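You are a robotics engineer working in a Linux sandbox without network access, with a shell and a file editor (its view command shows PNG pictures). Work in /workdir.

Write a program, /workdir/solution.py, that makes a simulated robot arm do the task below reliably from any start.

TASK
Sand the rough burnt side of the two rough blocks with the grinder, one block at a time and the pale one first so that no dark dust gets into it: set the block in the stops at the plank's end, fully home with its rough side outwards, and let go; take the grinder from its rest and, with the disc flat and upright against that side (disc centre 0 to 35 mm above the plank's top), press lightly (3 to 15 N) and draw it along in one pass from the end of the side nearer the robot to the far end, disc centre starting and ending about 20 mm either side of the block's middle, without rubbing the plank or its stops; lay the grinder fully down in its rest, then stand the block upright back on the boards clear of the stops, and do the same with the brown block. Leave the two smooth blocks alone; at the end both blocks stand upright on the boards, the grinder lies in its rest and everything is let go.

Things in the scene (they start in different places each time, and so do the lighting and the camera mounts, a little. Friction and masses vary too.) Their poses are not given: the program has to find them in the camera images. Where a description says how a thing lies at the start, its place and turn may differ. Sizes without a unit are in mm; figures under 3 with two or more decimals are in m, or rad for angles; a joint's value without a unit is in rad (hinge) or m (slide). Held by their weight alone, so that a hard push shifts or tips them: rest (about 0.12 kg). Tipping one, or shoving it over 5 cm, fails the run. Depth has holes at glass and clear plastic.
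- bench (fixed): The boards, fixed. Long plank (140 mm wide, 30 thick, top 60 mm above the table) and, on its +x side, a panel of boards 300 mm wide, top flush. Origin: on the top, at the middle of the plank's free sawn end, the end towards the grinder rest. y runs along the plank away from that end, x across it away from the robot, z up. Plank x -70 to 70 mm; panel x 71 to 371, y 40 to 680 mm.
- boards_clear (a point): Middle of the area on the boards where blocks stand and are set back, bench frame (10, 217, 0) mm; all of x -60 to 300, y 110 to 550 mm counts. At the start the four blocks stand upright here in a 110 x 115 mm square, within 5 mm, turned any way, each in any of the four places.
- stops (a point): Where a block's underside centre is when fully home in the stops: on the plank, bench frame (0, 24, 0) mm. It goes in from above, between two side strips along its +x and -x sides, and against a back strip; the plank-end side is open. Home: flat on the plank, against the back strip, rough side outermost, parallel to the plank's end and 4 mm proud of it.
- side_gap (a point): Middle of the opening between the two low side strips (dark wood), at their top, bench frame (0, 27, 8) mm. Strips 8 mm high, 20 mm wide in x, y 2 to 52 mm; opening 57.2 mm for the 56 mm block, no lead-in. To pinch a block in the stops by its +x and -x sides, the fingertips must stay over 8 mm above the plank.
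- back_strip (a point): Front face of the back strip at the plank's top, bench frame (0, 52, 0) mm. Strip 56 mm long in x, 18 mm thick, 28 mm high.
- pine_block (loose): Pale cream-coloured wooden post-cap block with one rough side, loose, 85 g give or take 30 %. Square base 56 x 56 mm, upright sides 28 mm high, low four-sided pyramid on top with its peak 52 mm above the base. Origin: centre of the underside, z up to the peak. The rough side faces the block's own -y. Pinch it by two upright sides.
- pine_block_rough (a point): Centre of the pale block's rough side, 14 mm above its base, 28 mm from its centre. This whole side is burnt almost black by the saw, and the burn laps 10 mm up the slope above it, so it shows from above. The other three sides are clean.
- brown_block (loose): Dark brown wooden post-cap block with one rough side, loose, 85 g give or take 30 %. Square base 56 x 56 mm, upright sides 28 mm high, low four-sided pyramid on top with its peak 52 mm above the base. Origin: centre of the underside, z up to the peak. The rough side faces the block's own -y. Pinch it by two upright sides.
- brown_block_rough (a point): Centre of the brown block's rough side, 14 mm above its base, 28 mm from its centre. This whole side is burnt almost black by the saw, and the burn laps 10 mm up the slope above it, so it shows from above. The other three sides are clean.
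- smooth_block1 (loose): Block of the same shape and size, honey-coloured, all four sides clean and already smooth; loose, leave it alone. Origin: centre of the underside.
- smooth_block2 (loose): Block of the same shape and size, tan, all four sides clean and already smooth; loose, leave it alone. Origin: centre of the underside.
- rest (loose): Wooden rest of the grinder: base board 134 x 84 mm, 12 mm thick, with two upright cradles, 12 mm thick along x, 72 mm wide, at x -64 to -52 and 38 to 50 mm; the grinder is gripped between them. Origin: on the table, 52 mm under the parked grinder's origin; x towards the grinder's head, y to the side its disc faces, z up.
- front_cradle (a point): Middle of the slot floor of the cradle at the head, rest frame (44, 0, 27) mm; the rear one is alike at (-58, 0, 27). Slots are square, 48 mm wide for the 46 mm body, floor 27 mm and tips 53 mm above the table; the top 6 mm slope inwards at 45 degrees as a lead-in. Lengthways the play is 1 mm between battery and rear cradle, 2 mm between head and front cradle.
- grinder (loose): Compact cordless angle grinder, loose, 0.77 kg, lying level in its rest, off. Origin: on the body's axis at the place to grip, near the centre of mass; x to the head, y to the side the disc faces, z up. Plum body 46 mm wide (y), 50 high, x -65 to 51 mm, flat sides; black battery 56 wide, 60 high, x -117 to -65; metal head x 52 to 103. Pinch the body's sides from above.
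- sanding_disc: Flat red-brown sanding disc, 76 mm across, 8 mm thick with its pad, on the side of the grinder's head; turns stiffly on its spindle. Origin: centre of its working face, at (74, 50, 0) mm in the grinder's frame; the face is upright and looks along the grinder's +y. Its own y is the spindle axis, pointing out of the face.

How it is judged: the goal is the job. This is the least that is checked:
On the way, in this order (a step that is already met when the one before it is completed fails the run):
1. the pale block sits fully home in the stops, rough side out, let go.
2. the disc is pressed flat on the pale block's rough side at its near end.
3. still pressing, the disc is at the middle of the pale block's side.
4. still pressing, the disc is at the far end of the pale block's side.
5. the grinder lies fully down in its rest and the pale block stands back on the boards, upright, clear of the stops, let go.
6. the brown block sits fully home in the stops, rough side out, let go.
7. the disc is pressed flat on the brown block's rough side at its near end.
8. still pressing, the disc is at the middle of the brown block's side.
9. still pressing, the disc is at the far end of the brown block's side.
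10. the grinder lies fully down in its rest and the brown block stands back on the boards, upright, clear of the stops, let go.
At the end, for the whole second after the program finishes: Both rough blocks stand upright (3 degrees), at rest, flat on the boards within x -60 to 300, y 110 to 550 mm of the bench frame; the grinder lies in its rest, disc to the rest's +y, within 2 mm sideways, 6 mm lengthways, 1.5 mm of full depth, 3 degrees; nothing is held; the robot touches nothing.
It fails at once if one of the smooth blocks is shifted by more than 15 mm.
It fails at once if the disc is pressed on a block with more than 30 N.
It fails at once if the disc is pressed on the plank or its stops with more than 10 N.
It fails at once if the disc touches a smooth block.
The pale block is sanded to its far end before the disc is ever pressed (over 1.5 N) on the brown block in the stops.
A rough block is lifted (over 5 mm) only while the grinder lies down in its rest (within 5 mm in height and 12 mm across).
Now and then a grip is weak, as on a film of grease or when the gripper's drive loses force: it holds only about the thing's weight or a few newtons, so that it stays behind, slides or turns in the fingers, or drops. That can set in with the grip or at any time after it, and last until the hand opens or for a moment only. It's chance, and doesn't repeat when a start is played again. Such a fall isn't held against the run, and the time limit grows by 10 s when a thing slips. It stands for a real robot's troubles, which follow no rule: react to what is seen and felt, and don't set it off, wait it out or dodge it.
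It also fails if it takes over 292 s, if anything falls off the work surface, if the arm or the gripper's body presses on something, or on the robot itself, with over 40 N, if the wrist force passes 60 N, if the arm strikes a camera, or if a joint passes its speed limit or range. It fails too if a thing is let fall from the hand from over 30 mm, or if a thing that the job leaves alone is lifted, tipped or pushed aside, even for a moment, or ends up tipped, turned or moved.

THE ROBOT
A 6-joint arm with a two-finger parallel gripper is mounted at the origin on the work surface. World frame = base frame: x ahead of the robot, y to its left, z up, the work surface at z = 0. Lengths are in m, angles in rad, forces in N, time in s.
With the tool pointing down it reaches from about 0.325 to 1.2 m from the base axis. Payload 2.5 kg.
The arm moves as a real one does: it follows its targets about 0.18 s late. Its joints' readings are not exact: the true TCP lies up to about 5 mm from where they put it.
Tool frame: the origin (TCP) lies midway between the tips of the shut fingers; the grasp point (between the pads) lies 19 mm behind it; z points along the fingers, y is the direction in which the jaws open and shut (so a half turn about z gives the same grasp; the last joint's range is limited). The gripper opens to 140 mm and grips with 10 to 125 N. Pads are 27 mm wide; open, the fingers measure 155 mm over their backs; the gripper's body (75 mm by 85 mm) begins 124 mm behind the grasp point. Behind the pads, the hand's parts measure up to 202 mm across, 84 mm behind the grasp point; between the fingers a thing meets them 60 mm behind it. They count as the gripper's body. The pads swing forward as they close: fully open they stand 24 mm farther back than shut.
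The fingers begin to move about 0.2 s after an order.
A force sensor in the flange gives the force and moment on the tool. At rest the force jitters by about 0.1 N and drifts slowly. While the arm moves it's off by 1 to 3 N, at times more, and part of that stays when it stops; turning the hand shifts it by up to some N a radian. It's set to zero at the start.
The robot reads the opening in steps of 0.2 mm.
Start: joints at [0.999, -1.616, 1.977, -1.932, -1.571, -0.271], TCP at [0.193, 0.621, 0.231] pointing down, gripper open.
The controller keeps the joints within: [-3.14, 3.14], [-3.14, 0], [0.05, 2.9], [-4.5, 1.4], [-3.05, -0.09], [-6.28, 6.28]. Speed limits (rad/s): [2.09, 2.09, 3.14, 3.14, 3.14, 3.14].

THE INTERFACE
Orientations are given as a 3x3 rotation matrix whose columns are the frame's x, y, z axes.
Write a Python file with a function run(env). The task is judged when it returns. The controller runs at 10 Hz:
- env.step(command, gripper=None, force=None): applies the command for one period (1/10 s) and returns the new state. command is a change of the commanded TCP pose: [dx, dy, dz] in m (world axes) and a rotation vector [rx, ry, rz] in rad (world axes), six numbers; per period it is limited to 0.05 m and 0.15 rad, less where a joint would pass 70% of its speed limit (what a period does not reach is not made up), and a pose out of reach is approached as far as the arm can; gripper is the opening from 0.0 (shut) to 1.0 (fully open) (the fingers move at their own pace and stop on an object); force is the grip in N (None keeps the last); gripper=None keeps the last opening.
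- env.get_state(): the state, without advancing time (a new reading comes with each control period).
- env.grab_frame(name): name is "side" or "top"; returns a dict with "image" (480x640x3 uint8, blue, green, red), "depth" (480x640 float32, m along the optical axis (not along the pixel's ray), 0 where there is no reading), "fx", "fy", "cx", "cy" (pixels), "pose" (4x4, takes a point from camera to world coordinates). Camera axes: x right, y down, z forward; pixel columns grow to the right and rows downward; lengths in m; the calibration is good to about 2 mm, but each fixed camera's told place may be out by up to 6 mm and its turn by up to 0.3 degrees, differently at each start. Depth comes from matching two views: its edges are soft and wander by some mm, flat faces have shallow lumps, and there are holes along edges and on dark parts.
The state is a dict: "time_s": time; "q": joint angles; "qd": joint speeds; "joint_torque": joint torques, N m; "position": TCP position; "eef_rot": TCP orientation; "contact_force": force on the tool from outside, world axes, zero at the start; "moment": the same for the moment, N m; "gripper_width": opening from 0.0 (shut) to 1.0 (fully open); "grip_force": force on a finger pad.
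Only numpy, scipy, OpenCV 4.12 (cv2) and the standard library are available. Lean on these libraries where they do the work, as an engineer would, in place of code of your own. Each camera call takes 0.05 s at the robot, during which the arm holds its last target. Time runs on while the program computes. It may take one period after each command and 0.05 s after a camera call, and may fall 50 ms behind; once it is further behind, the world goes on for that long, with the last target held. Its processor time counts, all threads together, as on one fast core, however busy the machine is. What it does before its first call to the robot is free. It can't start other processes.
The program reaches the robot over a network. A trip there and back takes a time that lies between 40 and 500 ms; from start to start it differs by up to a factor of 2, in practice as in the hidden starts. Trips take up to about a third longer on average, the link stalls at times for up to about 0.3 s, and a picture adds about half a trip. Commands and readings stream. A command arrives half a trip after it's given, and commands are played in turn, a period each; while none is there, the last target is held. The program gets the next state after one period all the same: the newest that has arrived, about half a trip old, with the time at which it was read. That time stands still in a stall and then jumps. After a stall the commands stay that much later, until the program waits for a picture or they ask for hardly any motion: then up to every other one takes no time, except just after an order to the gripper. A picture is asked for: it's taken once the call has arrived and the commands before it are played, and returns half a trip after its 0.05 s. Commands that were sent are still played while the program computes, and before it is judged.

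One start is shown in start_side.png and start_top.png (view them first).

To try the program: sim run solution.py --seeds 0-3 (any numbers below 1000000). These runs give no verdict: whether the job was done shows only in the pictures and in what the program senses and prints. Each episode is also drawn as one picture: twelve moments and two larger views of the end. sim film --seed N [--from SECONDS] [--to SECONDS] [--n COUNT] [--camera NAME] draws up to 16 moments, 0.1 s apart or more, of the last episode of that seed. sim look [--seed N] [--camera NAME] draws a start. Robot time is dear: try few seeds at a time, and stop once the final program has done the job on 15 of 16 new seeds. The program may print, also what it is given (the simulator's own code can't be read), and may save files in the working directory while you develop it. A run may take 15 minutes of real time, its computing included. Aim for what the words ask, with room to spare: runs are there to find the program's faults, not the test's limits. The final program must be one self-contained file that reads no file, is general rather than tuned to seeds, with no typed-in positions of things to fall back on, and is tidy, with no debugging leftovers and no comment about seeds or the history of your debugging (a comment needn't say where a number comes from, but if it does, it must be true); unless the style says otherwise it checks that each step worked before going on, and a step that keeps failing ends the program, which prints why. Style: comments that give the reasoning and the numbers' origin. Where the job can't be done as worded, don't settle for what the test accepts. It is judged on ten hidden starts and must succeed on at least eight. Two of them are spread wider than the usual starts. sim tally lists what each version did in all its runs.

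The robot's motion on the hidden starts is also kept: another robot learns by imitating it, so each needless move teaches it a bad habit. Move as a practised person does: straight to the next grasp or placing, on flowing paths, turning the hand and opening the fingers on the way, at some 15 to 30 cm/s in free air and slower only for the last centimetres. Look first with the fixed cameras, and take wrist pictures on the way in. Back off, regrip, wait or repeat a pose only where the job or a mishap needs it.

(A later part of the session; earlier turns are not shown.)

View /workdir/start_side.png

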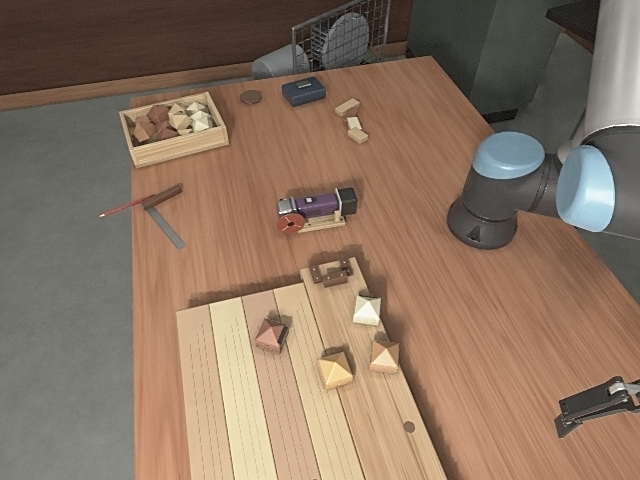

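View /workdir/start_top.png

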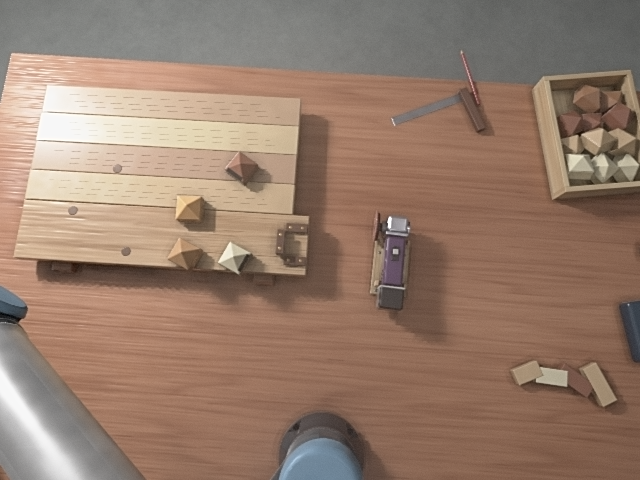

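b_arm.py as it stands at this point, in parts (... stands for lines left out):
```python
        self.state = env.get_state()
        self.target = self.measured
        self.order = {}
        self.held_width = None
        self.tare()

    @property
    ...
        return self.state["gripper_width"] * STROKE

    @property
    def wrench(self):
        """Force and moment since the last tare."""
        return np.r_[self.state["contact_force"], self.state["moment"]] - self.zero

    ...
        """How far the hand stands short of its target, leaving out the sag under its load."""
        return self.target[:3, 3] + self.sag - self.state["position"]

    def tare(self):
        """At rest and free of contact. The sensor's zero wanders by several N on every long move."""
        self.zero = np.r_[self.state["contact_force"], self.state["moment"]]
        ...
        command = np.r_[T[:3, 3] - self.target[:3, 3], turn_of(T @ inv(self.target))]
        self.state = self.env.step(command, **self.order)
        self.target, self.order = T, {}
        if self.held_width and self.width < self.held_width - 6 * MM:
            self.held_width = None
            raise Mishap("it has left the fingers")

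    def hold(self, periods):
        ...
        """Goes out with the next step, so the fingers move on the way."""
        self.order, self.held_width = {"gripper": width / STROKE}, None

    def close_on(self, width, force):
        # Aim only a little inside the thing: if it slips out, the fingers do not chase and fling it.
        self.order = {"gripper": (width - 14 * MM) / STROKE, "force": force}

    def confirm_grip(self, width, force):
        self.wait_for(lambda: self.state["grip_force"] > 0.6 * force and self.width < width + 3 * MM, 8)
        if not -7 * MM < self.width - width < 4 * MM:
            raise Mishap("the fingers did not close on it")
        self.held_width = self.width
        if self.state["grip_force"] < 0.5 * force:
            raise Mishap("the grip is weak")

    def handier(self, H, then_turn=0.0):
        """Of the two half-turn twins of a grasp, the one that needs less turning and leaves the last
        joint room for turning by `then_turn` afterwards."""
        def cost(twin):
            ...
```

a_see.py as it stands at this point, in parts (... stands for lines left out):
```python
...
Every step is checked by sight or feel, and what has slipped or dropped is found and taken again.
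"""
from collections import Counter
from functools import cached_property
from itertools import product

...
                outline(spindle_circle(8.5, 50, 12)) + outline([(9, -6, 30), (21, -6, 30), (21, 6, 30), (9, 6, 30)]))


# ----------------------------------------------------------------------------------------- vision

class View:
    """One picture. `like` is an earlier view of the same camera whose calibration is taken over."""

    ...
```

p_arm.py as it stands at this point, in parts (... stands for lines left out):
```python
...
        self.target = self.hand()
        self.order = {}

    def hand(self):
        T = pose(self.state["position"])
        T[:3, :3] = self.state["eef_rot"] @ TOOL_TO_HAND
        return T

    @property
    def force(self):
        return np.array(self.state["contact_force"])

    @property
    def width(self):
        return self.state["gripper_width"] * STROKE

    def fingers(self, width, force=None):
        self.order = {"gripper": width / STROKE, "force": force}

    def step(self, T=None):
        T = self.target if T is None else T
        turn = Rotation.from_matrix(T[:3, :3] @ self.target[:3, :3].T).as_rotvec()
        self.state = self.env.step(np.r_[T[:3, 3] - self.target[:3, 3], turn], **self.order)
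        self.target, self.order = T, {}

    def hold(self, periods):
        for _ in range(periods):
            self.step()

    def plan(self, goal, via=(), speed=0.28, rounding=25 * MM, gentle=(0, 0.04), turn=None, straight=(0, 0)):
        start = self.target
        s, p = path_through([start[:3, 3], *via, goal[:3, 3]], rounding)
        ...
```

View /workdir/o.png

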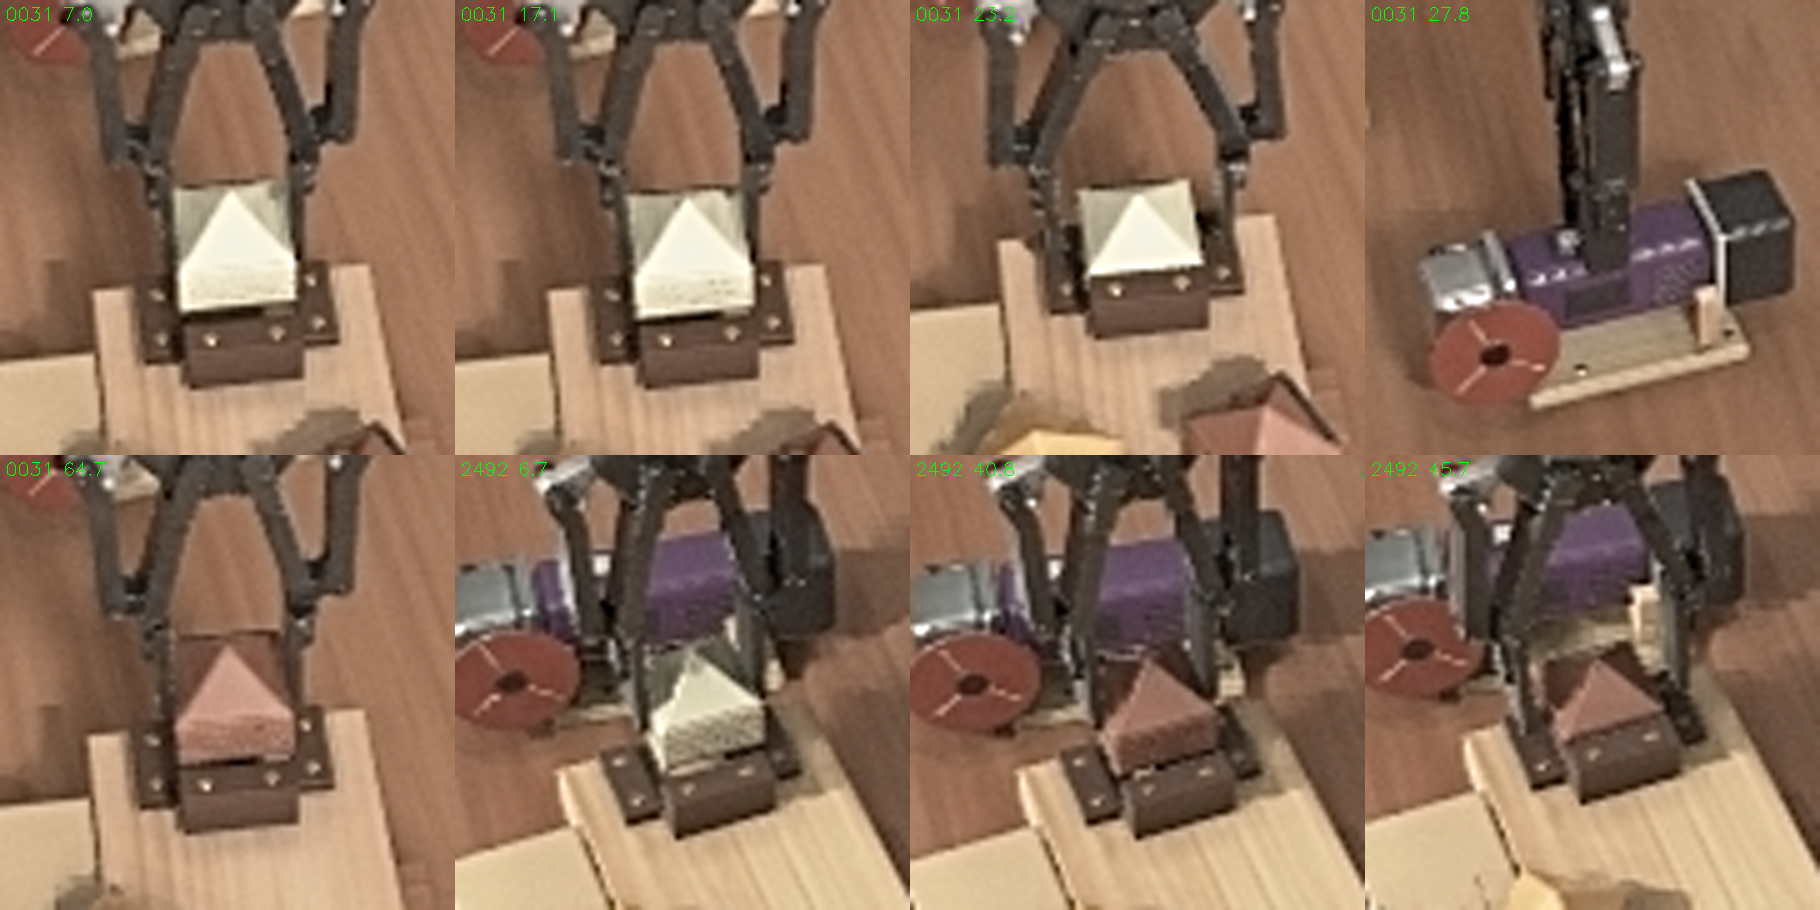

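```bash
cd /workdir; python3 - <<'E'
import re
def sub(s,a,b):
    assert s.count(a)==1,(a,s.count(a)); return s.replace(a,b)
def between(s,a,b,new):
    i=s.index(a); j=s.index(b,i); return s[:i]+new+s[j:]
s=open('b_arm.py').read()
s=sub(s,"        self.held_width = None\n        self.tare()","        self.held_width = None      # set while a thing is held\n        self.grip_force = 0\n        self.weakened = False       # the pad force has dipped at some time during this grip\n        self.tare()")
s=sub(s,'''    @property
    def wrench(self):''','''    @property
    def weak(self):
        return self.state["grip_force"] < 0.7 * self.grip_force

    @property
    def wrench(self):''')
s=between(s,"    def tare(self)","    def push",'''    def tare(self, at_rest=True):
        """Zero the wrench, whose offset wanders by several N on every long move, and note the sag."""
        self.zero = np.r_[self.state["contact_force"], self.state["moment"]]
        if at_rest:
            self.sag = self.state["position"] - self.target[:3, 3]

''')
s=sub(s,'''        if self.held_width and self.width < self.held_width - 6 * MM:
            self.held_width = None
            raise Mishap("it has left the fingers")''','''        if self.held_width:
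            self.weakened |= self.weak
            if self.width < self.held_width - 7 * MM:
                self.held_width = None
                raise Mishap("it has left the fingers")''')
s=between(s,"    def close_on","    def handier",'''    def close_on(self, width, force):
        # Aim only a little inside the thing: if it slips out, the fingers do not chase and fling it.
        self.order = {"gripper": (width - 14 * MM) / STROKE, "force": force}
        self.grip_force, self.weakened = force, False

    def confirm_grip(self, width):
        self.wait_for(lambda: not self.weak and self.width < width + 3 * MM, 5)
        if not -7 * MM < self.width - width < 4 * MM:
            raise Mishap("the fingers did not close on it")
        if self.weak:
            raise Mishap("the grip is weak")
        self.held_width = self.width

''')
open('b_arm.py','w').write(s)

s=open('a_see.py').read()
s=sub(s,"\n\n# ----------------------------------------------------------------------------------------- vision",'''LOADED_REST = copy(REST)    # the rest as far as the grinder lying in it leaves it in sight
LOADED_REST.hulls = REST.hulls + [planes @ inv(PARKED) for planes in GRINDER.hulls]


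# ----------------------------------------------------------------------------------------- vision''')
s=sub(s,"from functools","from copy import copy\nfrom functools")
open('a_see.py','w').write(s)

s=open('c_job.py').read()
s=sub(s,"56 * MM, 20      # light, so that the block slides before a bump gets hard","56 * MM, 40")
s=sub(s,"return self.hand_at(T @ inv(self.grip))","return pose(-self.arm.sag) @ self.hand_at(T @ inv(self.grip))")
s=between(s,"    @property\n    def held","    def let_go",'''    @property
    def hand(self):
        """Where the hand is once it has reached its target."""
        return self.bias @ pose(self.arm.sag) @ self.arm.target

    @property
    def held(self):
        return self.hand @ self.grip

    def note_grip(self, seen, centred=False):
        """Take the held thing's pose from a picture. The fingers centre it, so if it sits squarely any
        offset along the jaw axis is the error between cameras and arm."""
        if centred:
            jaws = unit(self.hand[:3, 1] * (1, 1, 0))
            self.bias = pose(jaws * ((seen - self.hand)[:3, 3] @ jaws)) @ self.bias
        self.grip = inv(self.hand) @ seen

    def look(self, camera="side", wait=3):
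        """A picture once the arm has caught up, and a tare while it stands. The side camera is the one
        to work with: the wrist hides the hand from the top camera."""
        self.arm.hold(wait)
        frame = self.env.grab_frame(camera)
        self.arm.step()
        self.arm.tare()
        return View(frame, self.first[camera])

''')
s=sub(s,"view = self.look(wait=3)","view = self.look(wait=2)")
s=sub(s,"self.arm.confirm_grip(BLOCK_WIDTH, BLOCK_FORCE)","self.arm.confirm_grip(BLOCK_WIDTH)\n        self.arm.sag = np.zeros(3)      # a block's weight bends the arm by only 0.1 mm")
s=between(s,"    def set_block_down","    def see_standing",'''    def set_block_down(self, name, T, doubt=0):
        """Carry the held block to T, feel for the boards and let go. `doubt`: mm its height may be out."""
        arm = self.arm
        self.carry_block(name, shift(z=doubt + 10) @ T)
        self.blocks[name] = T
        doubt += 7 * (arm.weakened and not doubt)       # it may have slid down in the fingers
        arm.move(self.holding_at(shift(z=doubt + 2.5) @ T), speed=0.04)
        arm.tare(at_rest=False)
        arm.feel(self.holding_at(shift(z=-doubt - 3) @ T), 1.6 * MM, lambda: arm.wrench[2] > 3.5)
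        return self.let_go()

''')
s=sub(s,"tilt_of(tilted) < 5 * DEG","tilt_of(tilted) < 6 * DEG")
s=sub(s,"def stand_on_boards(self, name, doubt=2.0)","def stand_on_boards(self, name, doubt=0)")
s=between(s,"    def seat_block","    def put_back",'''    def seat_block(self, name):
        arm, home = self.arm, self.bench @ HOME
        (x, y, z), turned = offset(home, self.blocks[name])
        in_slot = abs(x) < 2 and abs(y) < 15 and abs(z) < 1 and np.linalg.norm(turned) < 3
        if in_slot:
            self.blocks[name] = home @ shift(y=y)
        if not self.take_standing_block(name, yaw_of(home)):
            return self.stand_on_boards(name, doubt=4)
        if in_slot:
            arm.move(shift(z=1.2) @ arm.target)
            arm.settle()
            arm.tare()
            self.slide_home(3 - y, doubt=0)
        else:
            # Hover clear of the strips even if the cameras are 8 mm out or the block has slid down.
            self.carry_block(name, home @ shift(0, -10, 24))
            view = self.look(wait=4)
            # One picture cannot well tell lower from nearer. Unless the block has slipped, its height
            # and attitude are known from the grasp, which leaves x good to about 0.4 mm.
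            seen, match = fit(BLOCK, search(BLOCK, [self.held], [view], 14), [view],
                              freedom(5, 5, 0.2, 0.2, 0.2, 0.3), depth_noise=20 * MM)
            loose = fit(BLOCK, seen, [view], freedom(10, 10, 10, 15, 1, 1), (4, 3, 2, 1.5, 1.5))[0]
            slid, turned = offset(seen, loose)
            print("   hover", "%.2f" % match, offset(self.held, seen)[0].round(2), slid.round(1), turned.round(1), arm.weakened)  # DBG
            if match < 0.27 or abs(slid[2]) > 5 or abs(turned[0]) > 7:
                print(f"{name} block: it has shifted in the fingers; setting it down for a new grip")
                self.note_grip(loose if match > 0.27 else shift(z=-5) @ self.held)
                return self.stand_on_boards(name, doubt=10)
            doubt = 3.5 * (arm.weakened or abs(slid[2]) > 2.5)
            self.note_grip(seen @ shift(*slid) if doubt else seen, centred=True)
            self.blocks[name] = home
            self.lower_between_strips(home, doubt)
            self.slide_home(5 + doubt, doubt)
        hand = arm.target
        T = self.see_standing(home, self.let_go(), span=6)
        print("   home", None if T is None else np.round(offset(home, T), 1).ravel())  # DBG
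        if T is None:
            raise Mishap("the block does not sit flat in the stops")
        self.blocks[name] = T
        if np.linalg.norm(offset(home, T)[0]) < 2.2:
            self.blocks[name], self.seat_hand = home, hand
        else:
            print(f"{name} block: it is not fully home yet")

    def lower_between_strips(self, home, doubt):
        """Lower the block into the opening, 2.5 mm short of the back strip."""
        arm = self.arm
        x, yaw, stride, last_side = 0.0, 0.0, 0.8, 0

        def at(y, z):
            return self.holding_at(home @ shift(x, y - doubt / 2, z) @ spin(yaw))

        def height():
            return (self.held[2, 3] - arm.lag[2] - BENCH_TOP) / MM

        arm.move(at(-2.5, 9.5 + 1.5 * doubt), [at(-3.5, 19)[:3, 3]], speed=0.06)
        for _ in range(9):
            if not arm.feel(at(-2.5, 5 - doubt / 2), 1.7 * MM, lambda: arm.wrench[2] > 3, wait=False):
                break
            arm.settle()
            if arm.wrench[2] < 3:
                continue
            if height() < 4.5:
                return arm.step(at(-2.5, height() + 1))     # on the plank already
            # It sits on a strip. The play is 1.2 mm, so step off by less than that, away from the side
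            # which the moment names. A change of side means that a corner catches: turn that in too.
            force, moment = arm.wrench.reshape(2, 3) @ home[:3, :3]
            lever = SENSOR_HEIGHT + BLOCK_GRASP[2, 3]
            side, end = np.sign([-moment[1] - lever * force[0], moment[0] - lever * force[1]])
            print("   strip", x, "%.1f" % height(), force.round(1), (np.array([-moment[1] - lever * force[0], moment[0] - lever * force[1]]) / force[2] / MM).round(0))  # DBG
            if side == -last_side:
                stride = max(stride / 2, 0.3)
                yaw += side * end * 0.35 * DEG
            clear = height() + 0.6
            arm.step(at(-2.5, clear))
            x, last_side = x - side * stride, side
            arm.step(at(-2.5, clear))
            arm.settle()
        else:
            raise Mishap("the block does not go between the strips")
        if not doubt:
            arm.feel(at(-1.5, 1.5), 3 * MM, lambda: arm.wrench[2] > 6, wait=False)

    def slide_home(self, farthest, doubt):
        """Slide the block, just off the plank, against the back strip, then put it down."""
        arm, back = self.arm, self.bench[:3, 1]
        touched = arm.feel(pose(back * farthest * MM) @ arm.target, 1.2 * MM, lambda: arm.push(back) > 2)
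        print("   back", touched, offset(self.bench @ HOME, self.held)[0].round(1), arm.wrench.round(1))  # DBG
        down = BENCH_TOP - self.held[2, 3] - doubt * MM
        arm.feel(pose(UP * down) @ arm.target, 1.5 * MM, lambda: arm.wrench[2] > 5, wait=False)

''')
s=between(s,"    def has_slipped","    def sand(",'''    def has_slipped(self, seen, allowed):
        slid, turned = offset(self.held, seen)
        return max(abs(slid[0]), abs(slid[2]) - 1, abs(turned[1])) > allowed

    def see_rest(self, views, span, turns, shape=REST):
        T = search(shape, [self.rest @ spin(a * DEG) for a in turns], views, span)
        T, match = fit(shape, T, views, FLAT)
        print("   rest", "%.2f" % match, np.round(offset(self.rest, T), 1).ravel())  # DBG
        return T if match > 0.2 else self.rest

    def lies_in_rest(self, views):
        """Check by sight, and note where both are. Caught on a cradle, the grinder would be 20 mm too
        high or 13 degrees out of level."""
        rest = self.see_rest(views, 6, (0,), LOADED_REST)
        T, match = fit(GRINDER, rest @ PARKED, views, freedom(5, 5, 0.5, 0.3, 5, 3))
        slid, turned = offset(rest @ PARKED, T)
        print("   parked", "%.2f" % match, slid.round(1), turned.round(1))  # DBG
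        self.parked = match > 0.25 and abs(slid[:2]).max() < 4 and abs(turned[1:]).max() < 4
        if self.parked:
            self.rest = levelled((T + rest) / 2, 0)
            self.grinder = self.rest @ PARKED
        return self.parked

    def take_grinder(self):
        """Grip the grinder and lift it straight up until it is clear of everything."""
        arm, T, from_rest = self.arm, self.grinder, self.parked
        if from_rest:
            H, opening = self.hand_at(T @ GRINDER_GRASP) if self.park_hand is None else self.park_hand, OPENING
        else:
            options = [(up / 3 + abs(along) / 4 + 3 * (opening < OPENING),
                        T @ shift(along, 0, up) @ GRINDER_GRASP, opening)
                       for up, along, opening in product((0, 6, 12, 18), (0, -12, 12, -24), (OPENING, 64 * MM))]
            _, H, opening = self.best_grasp(options, "grinder")
            H = self.hand_at(H)
        H = arm.handier(H)
        self.reach(H, opening)
        self.parked, self.park_hand = False, H if from_rest else None
        arm.close_on(GRINDER_WIDTH, GRINDER_FORCE)
        view = self.look(wait=4)
        arm.confirm_grip(GRINDER_WIDTH)
        # Closing has centred the grinder, and its rest with it.
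        T, match = fit(GRINDER, search(GRINDER, [T], [view], 10), [view],
                       freedom(5, 5, 0.2, 0.2, 0.2, 0.5) if from_rest else freedom(5, 5, 3, 1, 3, 1))
        print("   gripped", "%.2f" % match, *np.round(offset(self.grinder, T), 1))  # DBG
        self.note_grip(T, centred=True)
        self.grinder = T
        if from_rest:
            self.rest = levelled(T, 0)
        lowest = apply(T, GRINDER.corners)[:, 2].min()
        arm.move((LIFT if from_rest else pose(UP * max(75 * MM - lowest, 25 * MM))) @ H, speed=0.15)

''')
s=sub(s,"arm.move(at(-20, 5), [via]","arm.move(at(-20, 7), [via]")
s=between(s,"        seen = self.see_held_grinder(self.look(wait=4))\n        if self.has_slipped(seen, 3.5)","        if not arm.feel(at(-20, -5)",'''        view = self.look()
        seen = self.see_held_grinder(view)
        if arm.weak or self.has_slipped(seen, 4):
            self.note_grip(seen)
            return False
        print("   yfit", offset(self.held, fit(GRINDER, self.held, [view], freedom(3, 3, 0.2, 0.2, 0.2, 1))[0]))  # DBG
        arm.weakened = False
        arm.move(at(-20, 4))
''')
s=sub(s,'return 4 < force < 14 and arm.state["grip_force"] > GRINDER_FORCE / 2','return 4 < force < 14 and not arm.weakened')
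s=sub(s,"            if good == 4:\n                break\n        else:\n            return False","            if good == 3 or arm.weakened:\n                break\n        if good < 3:\n            return False")
s=between(s,"    def back_to_rest","    # ---- after a mishap",'''    def over_rest(self, height, nudge=0.0):
        """The arm pose that holds the grinder `height` mm over its place. As long as it has not moved in
        the fingers, the pose it was taken from is more exact than any picture. The lengthways play is
        2 mm at the head and 1 mm at the battery: aim for its middle."""
        if self.park_hand is None:
            H = self.holding_at(self.rest @ PARKED)
        else:
            H = pose(-self.arm.sag) @ self.park_hand
        return pose(self.rest[:3, 0] * (nudge - 0.5) * MM) @ shift(z=height) @ H

    def back_to_rest(self):
        """Carry the grinder to just over its rest, backing straight off if it is at the plank."""
        arm, here, goal = self.arm, self.arm.target, self.over_rest(LIFT[2, 3] / MM)
        out = -self.bench[:3, 1] * 25 * MM * (apply(inv(self.bench), self.held[:3, 3])[1] > -75 * MM)
        # A grinder that hangs askew needs its lowest corner raised over the cradles first.
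        sunk = max(0, 60 * MM - apply(self.held, GRINDER.corners[:-48])[:, 2].min())
        height = max(here[2, 3] + sunk, goal[2, 3])
        via = [above(here, height) + out] + [above(goal, height)] * int(height > goal[2, 3] + 5 * MM)
        arm.move(goal, via, ease=4 * MM, straight=(np.linalg.norm(via[0] - here[:3, 3]), 0))

    def lay_grinder(self):
        """Lay the held grinder in its rest. Returns whether it had kept its place in the fingers."""
        arm, kept, nudge = self.arm, True, 0.0
        self.back_to_rest()
        for attempt in range(5):
            view = self.look()
            seen = self.see_held_grinder(view)
            kept = kept and not self.has_slipped(seen, 4)
            if self.has_slipped(seen, 1.5):
                self.park_hand = None
            if self.park_hand is None:
                far = self.has_slipped(seen, 6)
                self.note_grip(seen)
                self.rest = self.see_rest([view], 12, (-4, 0, 4))
                arm.move(self.over_rest(LIFT[2, 3] / MM, nudge), speed=0.1)
                if far and attempt < 2:
                    continue
                arm.settle()
                arm.tare()
            # The battery meets the cradles' tips 31 mm up and the collar 27 mm up: feel through there.
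            arm.move(self.over_rest(33.5, nudge))
            if not arm.feel(self.over_rest(23, nudge), 3 * MM, lambda: arm.wrench[2] > 5, wait=False):
                arm.move(self.over_rest(3, nudge), speed=0.06)
                arm.feel(self.over_rest(-4, nudge), 1.5 * MM, lambda: arm.wrench[2] > 3.5)
                break
            arm.settle()
            force, moment = arm.wrench.reshape(2, 3) @ self.rest[:3, :3]
            nudge += 1.2 * np.sign(-moment[1] - SENSOR_HEIGHT * force[0])      # towards the end that caught
            print("   cradle", force.round(1), moment.round(2), nudge)  # DBG
            arm.move(self.over_rest(LIFT[2, 3] / MM, nudge))
        else:
            raise GiveUp("the grinder does not go into its rest")
        print("   laid", (arm.target - self.over_rest(0))[2, 3].round(4), arm.wrench.round(1))  # DBG
        if not self.lies_in_rest([self.let_go()]):
            raise Mishap("the grinder does not lie in its rest")
        return kept

    def use_grinder(self, name):
        """Take the grinder, make the pass if it is still to be made, and lay the grinder down."""
        from_rest, passed = self.parked, False
        self.take_grinder()
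        # Make sure that it has come along before a sideways move could drag the rest.
        seen = self.see_held_grinder(self.look())
        slipped = self.has_slipped(seen, 3.5)
        self.note_grip(seen)
        if slipped:
            self.park_hand = None
            if seen[2, 3] < self.grinder[2, 3] + 10 * MM and tilt_of(inv(self.grinder) @ seen) < 6 * DEG:
                raise Mishap("the grinder has stayed behind")
        if slipped or self.arm.weak:
            print("grinder: it slips in the fingers; laying it down for a new grip")
        elif from_rest and not self.sanded and self.seat_hand is not None:
            passed = self.sand(name)
            if not passed:
                print(f"{name} block: the pass was broken off; laying the grinder down for a new grip")
        # A pass counts only if the disc is known to have stayed in its place throughout.
        if self.lay_grinder() and passed:
            self.sanded = True

''')
s=sub(s,"            self.note_grip(seen)\n            return False","            self.note_grip(seen)\n            self.park_hand = None\n            return False")
s=between(s,"    def survey","        here = arm.target\n        bearing",'''    def survey(self):
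        """Swing the empty hand 45 degrees aside, where the arm hides nothing from either camera, and look."""
        arm = self.arm
''')
s=between(s,"    def find_block_again","        p = self.strange_points",'''    def recover_block(self, name):
        """Mostly the block has just stayed where it was, and one look from here shows that."""
        T = self.see_standing(self.blocks[name], self.let_go(), span=10)
        if T is None or tilt_of(self.blocks[name]) > 30 * DEG:
            self.find_block_again(name, self.survey())
        else:
            self.blocks[name] = T

    def find_block_again(self, name, views):
        site = self.bench[:3, 3]
        for other, T in self.blocks.items():        # in its fall it may have nudged them
            if other != name:
                moved, match = fit(BLOCK, search(BLOCK, [T], views, 12), views, FLAT)
                self.blocks[other] = moved if match > 0.3 else T
''')
s=sub(s,"self.find_block_again(name)\n\n    def seat_block","self.find_block_again(name, self.survey())\n\n    def seat_block")
s=sub(s,"            if match > best_match:","            if match > best_match and len(patch) > 200:")
s=between(s,"    def find_grinder_again","        if not self.parked:\n            body",'''    def recover_grinder(self, name):
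        if self.lies_in_rest([self.let_go()]):
            self.park_hand = None
            return
        views = self.survey()
        self.rest, self.park_hand = self.see_rest(views, 40, range(-24, 25, 4)), None
''')
s=sub(s,"        if not self.parked:\n            body","        if not self.lies_in_rest(views):\n            body")
s=sub(s,"self.find_grinder_again(name)","self.recover_grinder(name)")
s=sub(s,"                    self.find_block_again(name)\n","                    self.recover_block(name)\n")
open('c_job.py','w').write(s)
E
sh mk.sh; sim run dev.py --seeds 2-5
```

```text
seed 2: ran (70.95 s, 0.47 s of it while the program computed)
  peaks (forces smoothed over 0.04 s; joint_speed as a share of its limit): {'wrist_N': 34.91, 'joint_speed': 0.52}
  printed:
      0.8   > pale seat block 0.0
      8.4    hover 0.42 [ 6.43 -2.91  0.02] [ 0.   1.6 -1.1] [ 4.7 -0.3 -0. ] False
     11.7    back True [0.  1.7 1.5] [-0.5 -3.   0.3 -0.7  0.1 -0. ]
     12.5    standing 0.48 [0.6 3.5 2.9] [ 2.3 -0.7  0.2]
     12.5    home [ 0.8  0.1  0.   0.  -0.   0.2]
     12.5   > pale use grinder 12.5
     16.0    gripped 0.37 [ 1.6 -1.6  0. ] [-0.1 -0.3  0.8]
     17.2    held grinder 0.40 [-0.3  0.2 -0.1] [-0.1 -0.  -0.3] [0. 0. 0. 0. 0. 0.]
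     19.0    held grinder 0.40 [-0.2  0.  -1. ] [-0.   0.2 -0.1] [0. 0. 0. 0. 0. 0.]
     19.0    yfit (array([ 0.07826594,  0.72122252, -0.11636442]), array([-0.04847791,  0.05146028, -0.02899138]))
     21.0    contact gap -0.2
     23.6 pale block: pass made with 6.8 to 9.4 N
     25.2    held grinder 0.43 [-1.4 -0.1 -1.4] [-0.1  1.3 -0.4] [0. 0. 0. 0. 0. 0.]
     28.0    laid 0.0025 [-0.5  0.4  4.3  0.2  0.1  0. ]
     28.6    rest 0.60 [-1.7  0.3  0.  -0.  -0.  -1.8]
     28.6    parked 0.37 [ 0.2 -1.7  1.2] [-0.7  0.8  0.9]
     28.6   > pale put back 28.6
     35.2    standing 0.58 [-0.   1.1  1. ] [ 1.1  0.1 -0.1]
     35.2   > brown seat block 35.2
     40.9    hover 0.50 [ 0.23  3.39 -0.04] [-0.6 -1.2 -0.2] [-1.5  0.8 -0.3] False
     44.2    back True [0.  2.1 1.5] [ 0.3 -4.5 -0.1 -1.2  0.2  0.1]
     45.1    standing 0.45 [0.6 3.4 1.3] [ 3.  -0.9 -0.2]
     45.1    home [ 0.7  0.2  0.   0.  -0.   1. ]
     45.1   > brown use grinder 45.1
     48.6    gripped 0.32 [-1.2  1.   0.2] [ 0.  -0.5 -0.2]
     49.8    held grinder 0.39 [-0.3 -0.1 -0.2] [-0.1  0.4  0.3] [0. 0. 0. 0. 0. 0.]
     51.6    held grinder 0.38 [ 0.6  0.3 -0.8] [-0.1 -1.3  0.5] [0. 0. 0. 0. 0. 0.]
     51.6    yfit (array([ 0.52167706,  0.82964127, -0.00592006]), array([ 0.16104143, -0.29783537,  0.46764502]))
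     53.2    contact gap 0.6
     55.8 brown block: pass made with 7.7 to 8.6 N
     57.4    held grinder 0.41 [-0.2 -0.1  0.1] [ 0.  -0.1  0. ] [0. 0. 0. 0. 0. 0.]
     61.0    laid -0.0005 [-1.4  0.6  6.2  0.2  0.3  0. ]
     61.5    rest 0.58 [ 0.6 -0.1  0.   0.   0.  -0.3]
     61.5    parked 0.35 [0.2 0.1 0.3] [-0.3 -1.9  1.3]
     61.5   > brown put back 61.5
     68.5    standing 0.43 [-0.1 -0.8 -0.3] [-1.8  0.6 -0.2]
     69.5 Both blocks are sanded and set back; the grinder lies in its rest.
    LOG /workdir/data/r_7900419548.pkl
seed 3: ran (76.74 s, 0.38 s of it while the program computed)
  peaks (forces smoothed over 0.04 s; joint_speed as a share of its limit): {'wrist_N': 26.02, 'joint_speed': 0.59}
  printed:
      0.9   > pale seat block 0.0
      7.8    hover 0.42 [-0.83 -6.02  0.02] [-0.2  0.9 -1.2] [ 4.6 -0.5  0.1] False
     11.5    back True [0.  1.6 1.5] [-0.3 -2.6 -0.9 -0.9  0.   0.1]
     12.6    standing 0.40 [0.1 3.9 1.8] [ 3.5  1.4 -0.6]
     12.6    home [0.3 0.1 0.  0.  0.  1. ]
     12.6   > pale use grinder 12.6
     16.2    gripped 0.37 [ 1.6 -8.1  0.2] [-0.1 -0.4 -0.5]
     17.4    held grinder 0.36 [-1.1  0.3 -3.4] [ 0.4 -0.9  0.2] [0. 0. 0. 0. 0. 0.]
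     19.7    held grinder 0.38 [0.6 0.6 0.3] [-0.2  1.1  0.3] [0. 0. 0. 0. 0. 0.]
     19.7    yfit (array([0.87126799, 1.33603421, 0.20995164]), array([-0.18642485,  0.14629531,  0.30642806]))
     20.8    contact gap 2.4
     23.4 pale block: pass made with 7.9 to 9.5 N
     25.5    held grinder 0.30 [-0.1  0.5  0.3] [0.3 0.1 0.1] [0. 0. 0. 0. 0. 0.]
     29.5    laid -0.0005 [-0.7  0.2  4.8  0.2  0.1  0. ]
     30.1    rest 0.67 [-1.2  0.5  0.   0.   0.  -1.1]
     30.1    parked 0.37 [ 1.3 -0.6  0.2] [-0.3 -1.7  2.3]
     30.1   > pale put back 30.1
     37.7    standing 0.55 [0.  1.1 0.7] [ 1.7  0.1 -0. ]
     37.7   > brown seat block 37.7
     43.8    hover 0.45 [ 1.93  0.66 -0.03] [ 0.  -1.5 -2.3] [ 1.  -0.9  0.7] False
     47.9    back True [0.  2.7 1.5] [ 0.4 -3.7  2.9 -1.1 -0.   0. ]
     48.9    standing 0.43 [0.2 4.  2.3] [3.3 0.5 0.3]
     48.9    home [ 0.3  0.3  0.   0.   0.  -0.9]
     48.9   > brown use grinder 48.9
     52.5    gripped 0.34 [ 0.6 -0.3  0.1] [-0.  -0.5 -0. ]
     53.7    held grinder 0.37 [-0.9  0.5 -3. ] [ 0.4 -1.   0.4] [0. 0. 0. 0. 0. 0.]
     55.9    held grinder 0.38 [ 0.4  0.6 -0. ] [-0.1  1.2  0.1] [0. 0. 0. 0. 0. 0.]
     55.9    yfit (array([0.82257369, 1.11759466, 0.18908534]), array([-0.14570538,  0.36261093,  0.48538461]))
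     57.1    contact gap 2.2
     59.7 brown block: pass made with 8.1 to 9.5 N
     61.9    held grinder 0.31 [-0.1  0.3  0.1] [0.3 0.1 0.1] [0. 0. 0. 0. 0. 0.]
     66.0    laid -0.0007 [-1.8  0.9  9.3  0.5  0.4 -0. ]
     66.7    rest 0.65 [-1.2  0.6  0.   0.   0.  -1.1]
     66.7    parked 0.35 [ 1.4 -1.  -0.1] [-0.5 -1.5  2. ]
     66.7   > brown put back 66.7
     74.4    standing 0.56 [0.3 1.4 1.9] [1.  0.3 0.1]
     75.3 Both blocks are sanded and set back; the grinder lies in its rest.
    LOG /workdir/data/r_7903515147.pkl
seed 4: ran (80.9 s, 0.39 s of it while the program computed)
  peaks (forces smoothed over 0.04 s; joint_speed as a share of its limit): {'wrist_N': 35.03, 'joint_speed': 0.58}
  printed:
      0.8   > pale seat block 0.0
      7.0    hover 0.45 [-3.06  0.61 -0.05] [-1.7 -0.7 -2.8] [ 2.9  1.9 -1.8] False
     10.6    strip 0.0 5.3 [-6.8  0.5 21.3] [43.  3.]
     12.2    strip -0.8 5.3 [-6.   0.9 20.6] [33. -3.]
     13.8    strip -1.6 5.3 [-6.3  1.1 20.8] [35. -7.]
     16.8    back True [-2.4  1.1  3.3] [-2.  -4.2 -0.3 -1.4  0.4 -0. ]
     19.5    standing 0.52 [0.3 3.2 0.6] [ 3.4 -0.5  0.1]
     19.5    home [ 0.4  0.1  0.   0.  -0.  -0.1]
     19.5   > pale use grinder 19.5
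     23.3    gripped 0.34 [ 1.1 -6.7  0. ] [-0.2 -0.2 -0.3]
     24.5    held grinder 0.36 [-0.2  0.2 -3.1] [ 0.3 -0.6 -0.1] [0. 0. 0. 0. 0. 0.]
     26.8    held grinder 0.35 [0.1 0.7 1.2] [-0.1  0.7  0.3] [0. 0. 0. 0. 0. 0.]
     26.8    yfit (array([0.16456237, 0.50841127, 0.35403152]), array([-0.07511397,  0.15044937,  0.55430044]))
     28.1    contact gap 1.6
     30.7 pale block: pass made with 7.9 to 8.9 N
     32.9    held grinder 0.35 [-0.3  0.3  0.1] [ 0.2 -0.  -0.1] [0. 0. 0. 0. 0. 0.]
     36.6    laid -0.0007 [-0.1  0.4  6.3  0.3  0.1  0. ]
     37.2    rest 0.59 [-0.4  0.5  0.   0.   0.  -0.4]
     37.2    parked 0.35 [ 0.8 -0.9  0.4] [-0.2 -0.7  0.6]
     37.2   > pale put back 37.2
     44.9    standing 0.60 [ 0.1  0.  -1. ] [ 1.5 -0.2 -0. ]
     44.9   > brown seat block 44.9
     49.4    hover 0.48 [ 2.65  2.93 -0.03] [-1.3 -1.3 -0.8] [-1.3  1.5 -1.4] False
     52.8    back True [0.  2.3 1.5] [-0.5 -4.2  0.3 -1.2  0.3  0.1]
     53.7    standing 0.43 [-0.4  1.   1. ] [ 0.2  0.7 -0.2]
     53.7    home [0.3 0.6 0.  0.  0.  0.2]
     53.7   > brown use grinder 53.7
     57.4    gripped 0.33 [ 0.1 -0.2  0.1] [-0.1 -0.1 -0.1]
     58.6    held grinder 0.35 [-0.4 -0.  -3.5] [ 0.3 -0.7 -0. ] [0. 0. 0. 0. 0. 0.]
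     60.9    held grinder 0.36 [0.3 0.7 0.9] [-0.1  0.5  0.4] [0. 0. 0. 0. 0. 0.]
     60.9    yfit (array([0.41505063, 0.76985293, 0.34356786]), array([0.0010306 , 0.05286951, 0.79855917]))
     62.0    contact gap 2.1
     64.7 brown block: pass made with 8.0 to 8.9 N
     67.0    held grinder 0.34 [-0.1  0.5  0.6] [ 0.2 -0.1  0.2] [0. 0. 0. 0. 0. 0.]
     70.7    laid -0.0007 [-1.5  0.9  9.   0.4  0.3  0. ]
     71.2    rest 0.58 [-0.5  0.5  0.   0.   0.  -0.3]
     71.2    parked 0.34 [ 0.7 -0.7  0.2] [-0.4 -0.5  0.6]
     71.2   > brown put back 71.2
     78.5    standing 0.43 [ 0.2 -0.6  0.4] [-2.7 -0.5 -0. ]
     79.5 Both blocks are sanded and set back; the grinder lies in its rest.
    LOG /workdir/data/r_7903275005.pkl
seed 5: ran (74.98 s, 0.47 s of it while the program computed)
  peaks (forces smoothed over 0.04 s; joint_speed as a share of its limit): {'wrist_N': 26.57, 'joint_speed': 0.58}
  printed:
      0.8   > pale seat block 0.0
      7.2    hover 0.48 [-0.92 -0.13 -0.02] [-0.4  0.8 -2.4] [ 4.6  0.5 -0.4] False
     10.2    back True [0.  0.8 1.5] [ 0.3 -3.4 -0.8 -1.2  0.1  0.1]
     11.2    standing 0.44 [0.2 4.4 2.1] [3.1 0.7 0.8]
     11.2    home [ 0.9 -0.6  0.   0.  -0.   0.7]
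     11.2   > pale use grinder 11.2
     14.8    gripped 0.32 [ 1.4 -3.5 -0.1] [-0.2 -0.2 -0.2]
     16.0    held grinder 0.38 [-0.3 -0.  -3. ] [ 0.1 -1.2  0.3] [0. 0. 0. 0. 0. 0.]
     18.2    held grinder 0.38 [0.8 0.3 0.6] [-0.  -0.4  0.4] [0. 0. 0. 0. 0. 0.]
     18.2    yfit (array([0.74994731, 0.20358096, 0.1353258 ]), array([ 0.10332747, -0.20937257,  0.41259569]))
     20.0    contact gap 0.1
     22.6 pale block: pass made with 7.8 to 8.7 N
     24.7    held grinder 0.41 [-0.2  0.   0.5] [0.1 0.1 0.3] [0. 0. 0. 0. 0. 0.]
     28.4    laid -0.0008 [-0.6  0.6  8.2  0.3  0.2 -0. ]
     29.0    rest 0.51 [ 0.4 -0.4  0.   0.  -0.  -0.4]
     29.0    parked 0.34 [-0.1  0.1 -0.3] [-0.3 -1.   1.2]
     29.0   > pale put back 29.0
     36.4    standing 0.58 [0.4 0.8 0.5] [ 1.  -0.8  0.1]
     36.4   > brown seat block 36.4
     43.1    hover 0.48 [ 0.44  1.23 -0.  ] [-0.2 -1.1 -1.3] [ 0.1 -0.1 -0.1] False
     46.2    back True [0.  1.  1.5] [ 0.  -3.9 -0.6 -1.2  0.1  0.1]
     47.1    standing 0.52 [-0.9  1.9  1.9] [ 0.5  1.6 -1.1]
     47.1    home [ 0.2 -0.9  0.   0.   0.  -0.5]
     47.1   > brown use grinder 47.1
     50.9    gripped 0.34 [ 0.1 -0.2 -0.2] [-0.2 -0.4 -0.1]
     52.1    held grinder 0.38 [-0.4 -0.1 -3.6] [ 0.2 -1.1  0.2] [0. 0. 0. 0. 0. 0.]
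     54.3    held grinder 0.39 [0.8 0.6 2.2] [-0.   0.7  0.4] [0. 0. 0. 0. 0. 0.]
     54.3    yfit (array([0.56779373, 0.4028922 , 0.37305046]), array([ 0.07073573, -0.12474962,  0.27749492]))
     56.2    contact gap 0.4
     58.8 brown block: pass made with 8.0 to 9.3 N
     61.0    held grinder 0.36 [-0.3  0.2  0.8] [0.1 0.2 0.2] [0. 0. 0. 0. 0. 0.]
     64.6    laid -0.0004 [-1.3  0.3  3.8  0.   0.1 -0. ]
     65.1    rest 0.53 [-0.2  0.   0.   0.   0.  -0.7]
     65.1    parked 0.32 [-0.5  0.7 -0.2] [-0.1 -0.4  0.9]
     65.1   > brown put back 65.1
     72.5    standing 0.56 [-0.   0.5 -0.2] [ 1.5 -0.1 -0.1]
     73.5 Both blocks are sanded and set back; the grinder lies in its rest.
    LOG /workdir/data/r_7900403061.pkl
seed 2 drawn, picture: /workdir/pics/film_15_2.png
seed 3 drawn, picture: /workdir/pics/film_15_3.png
seed 4 drawn, picture: /workdir/pics/film_15_4.png
seed 5 drawn, picture: /workdir/pics/film_15_5.png
4 run
```

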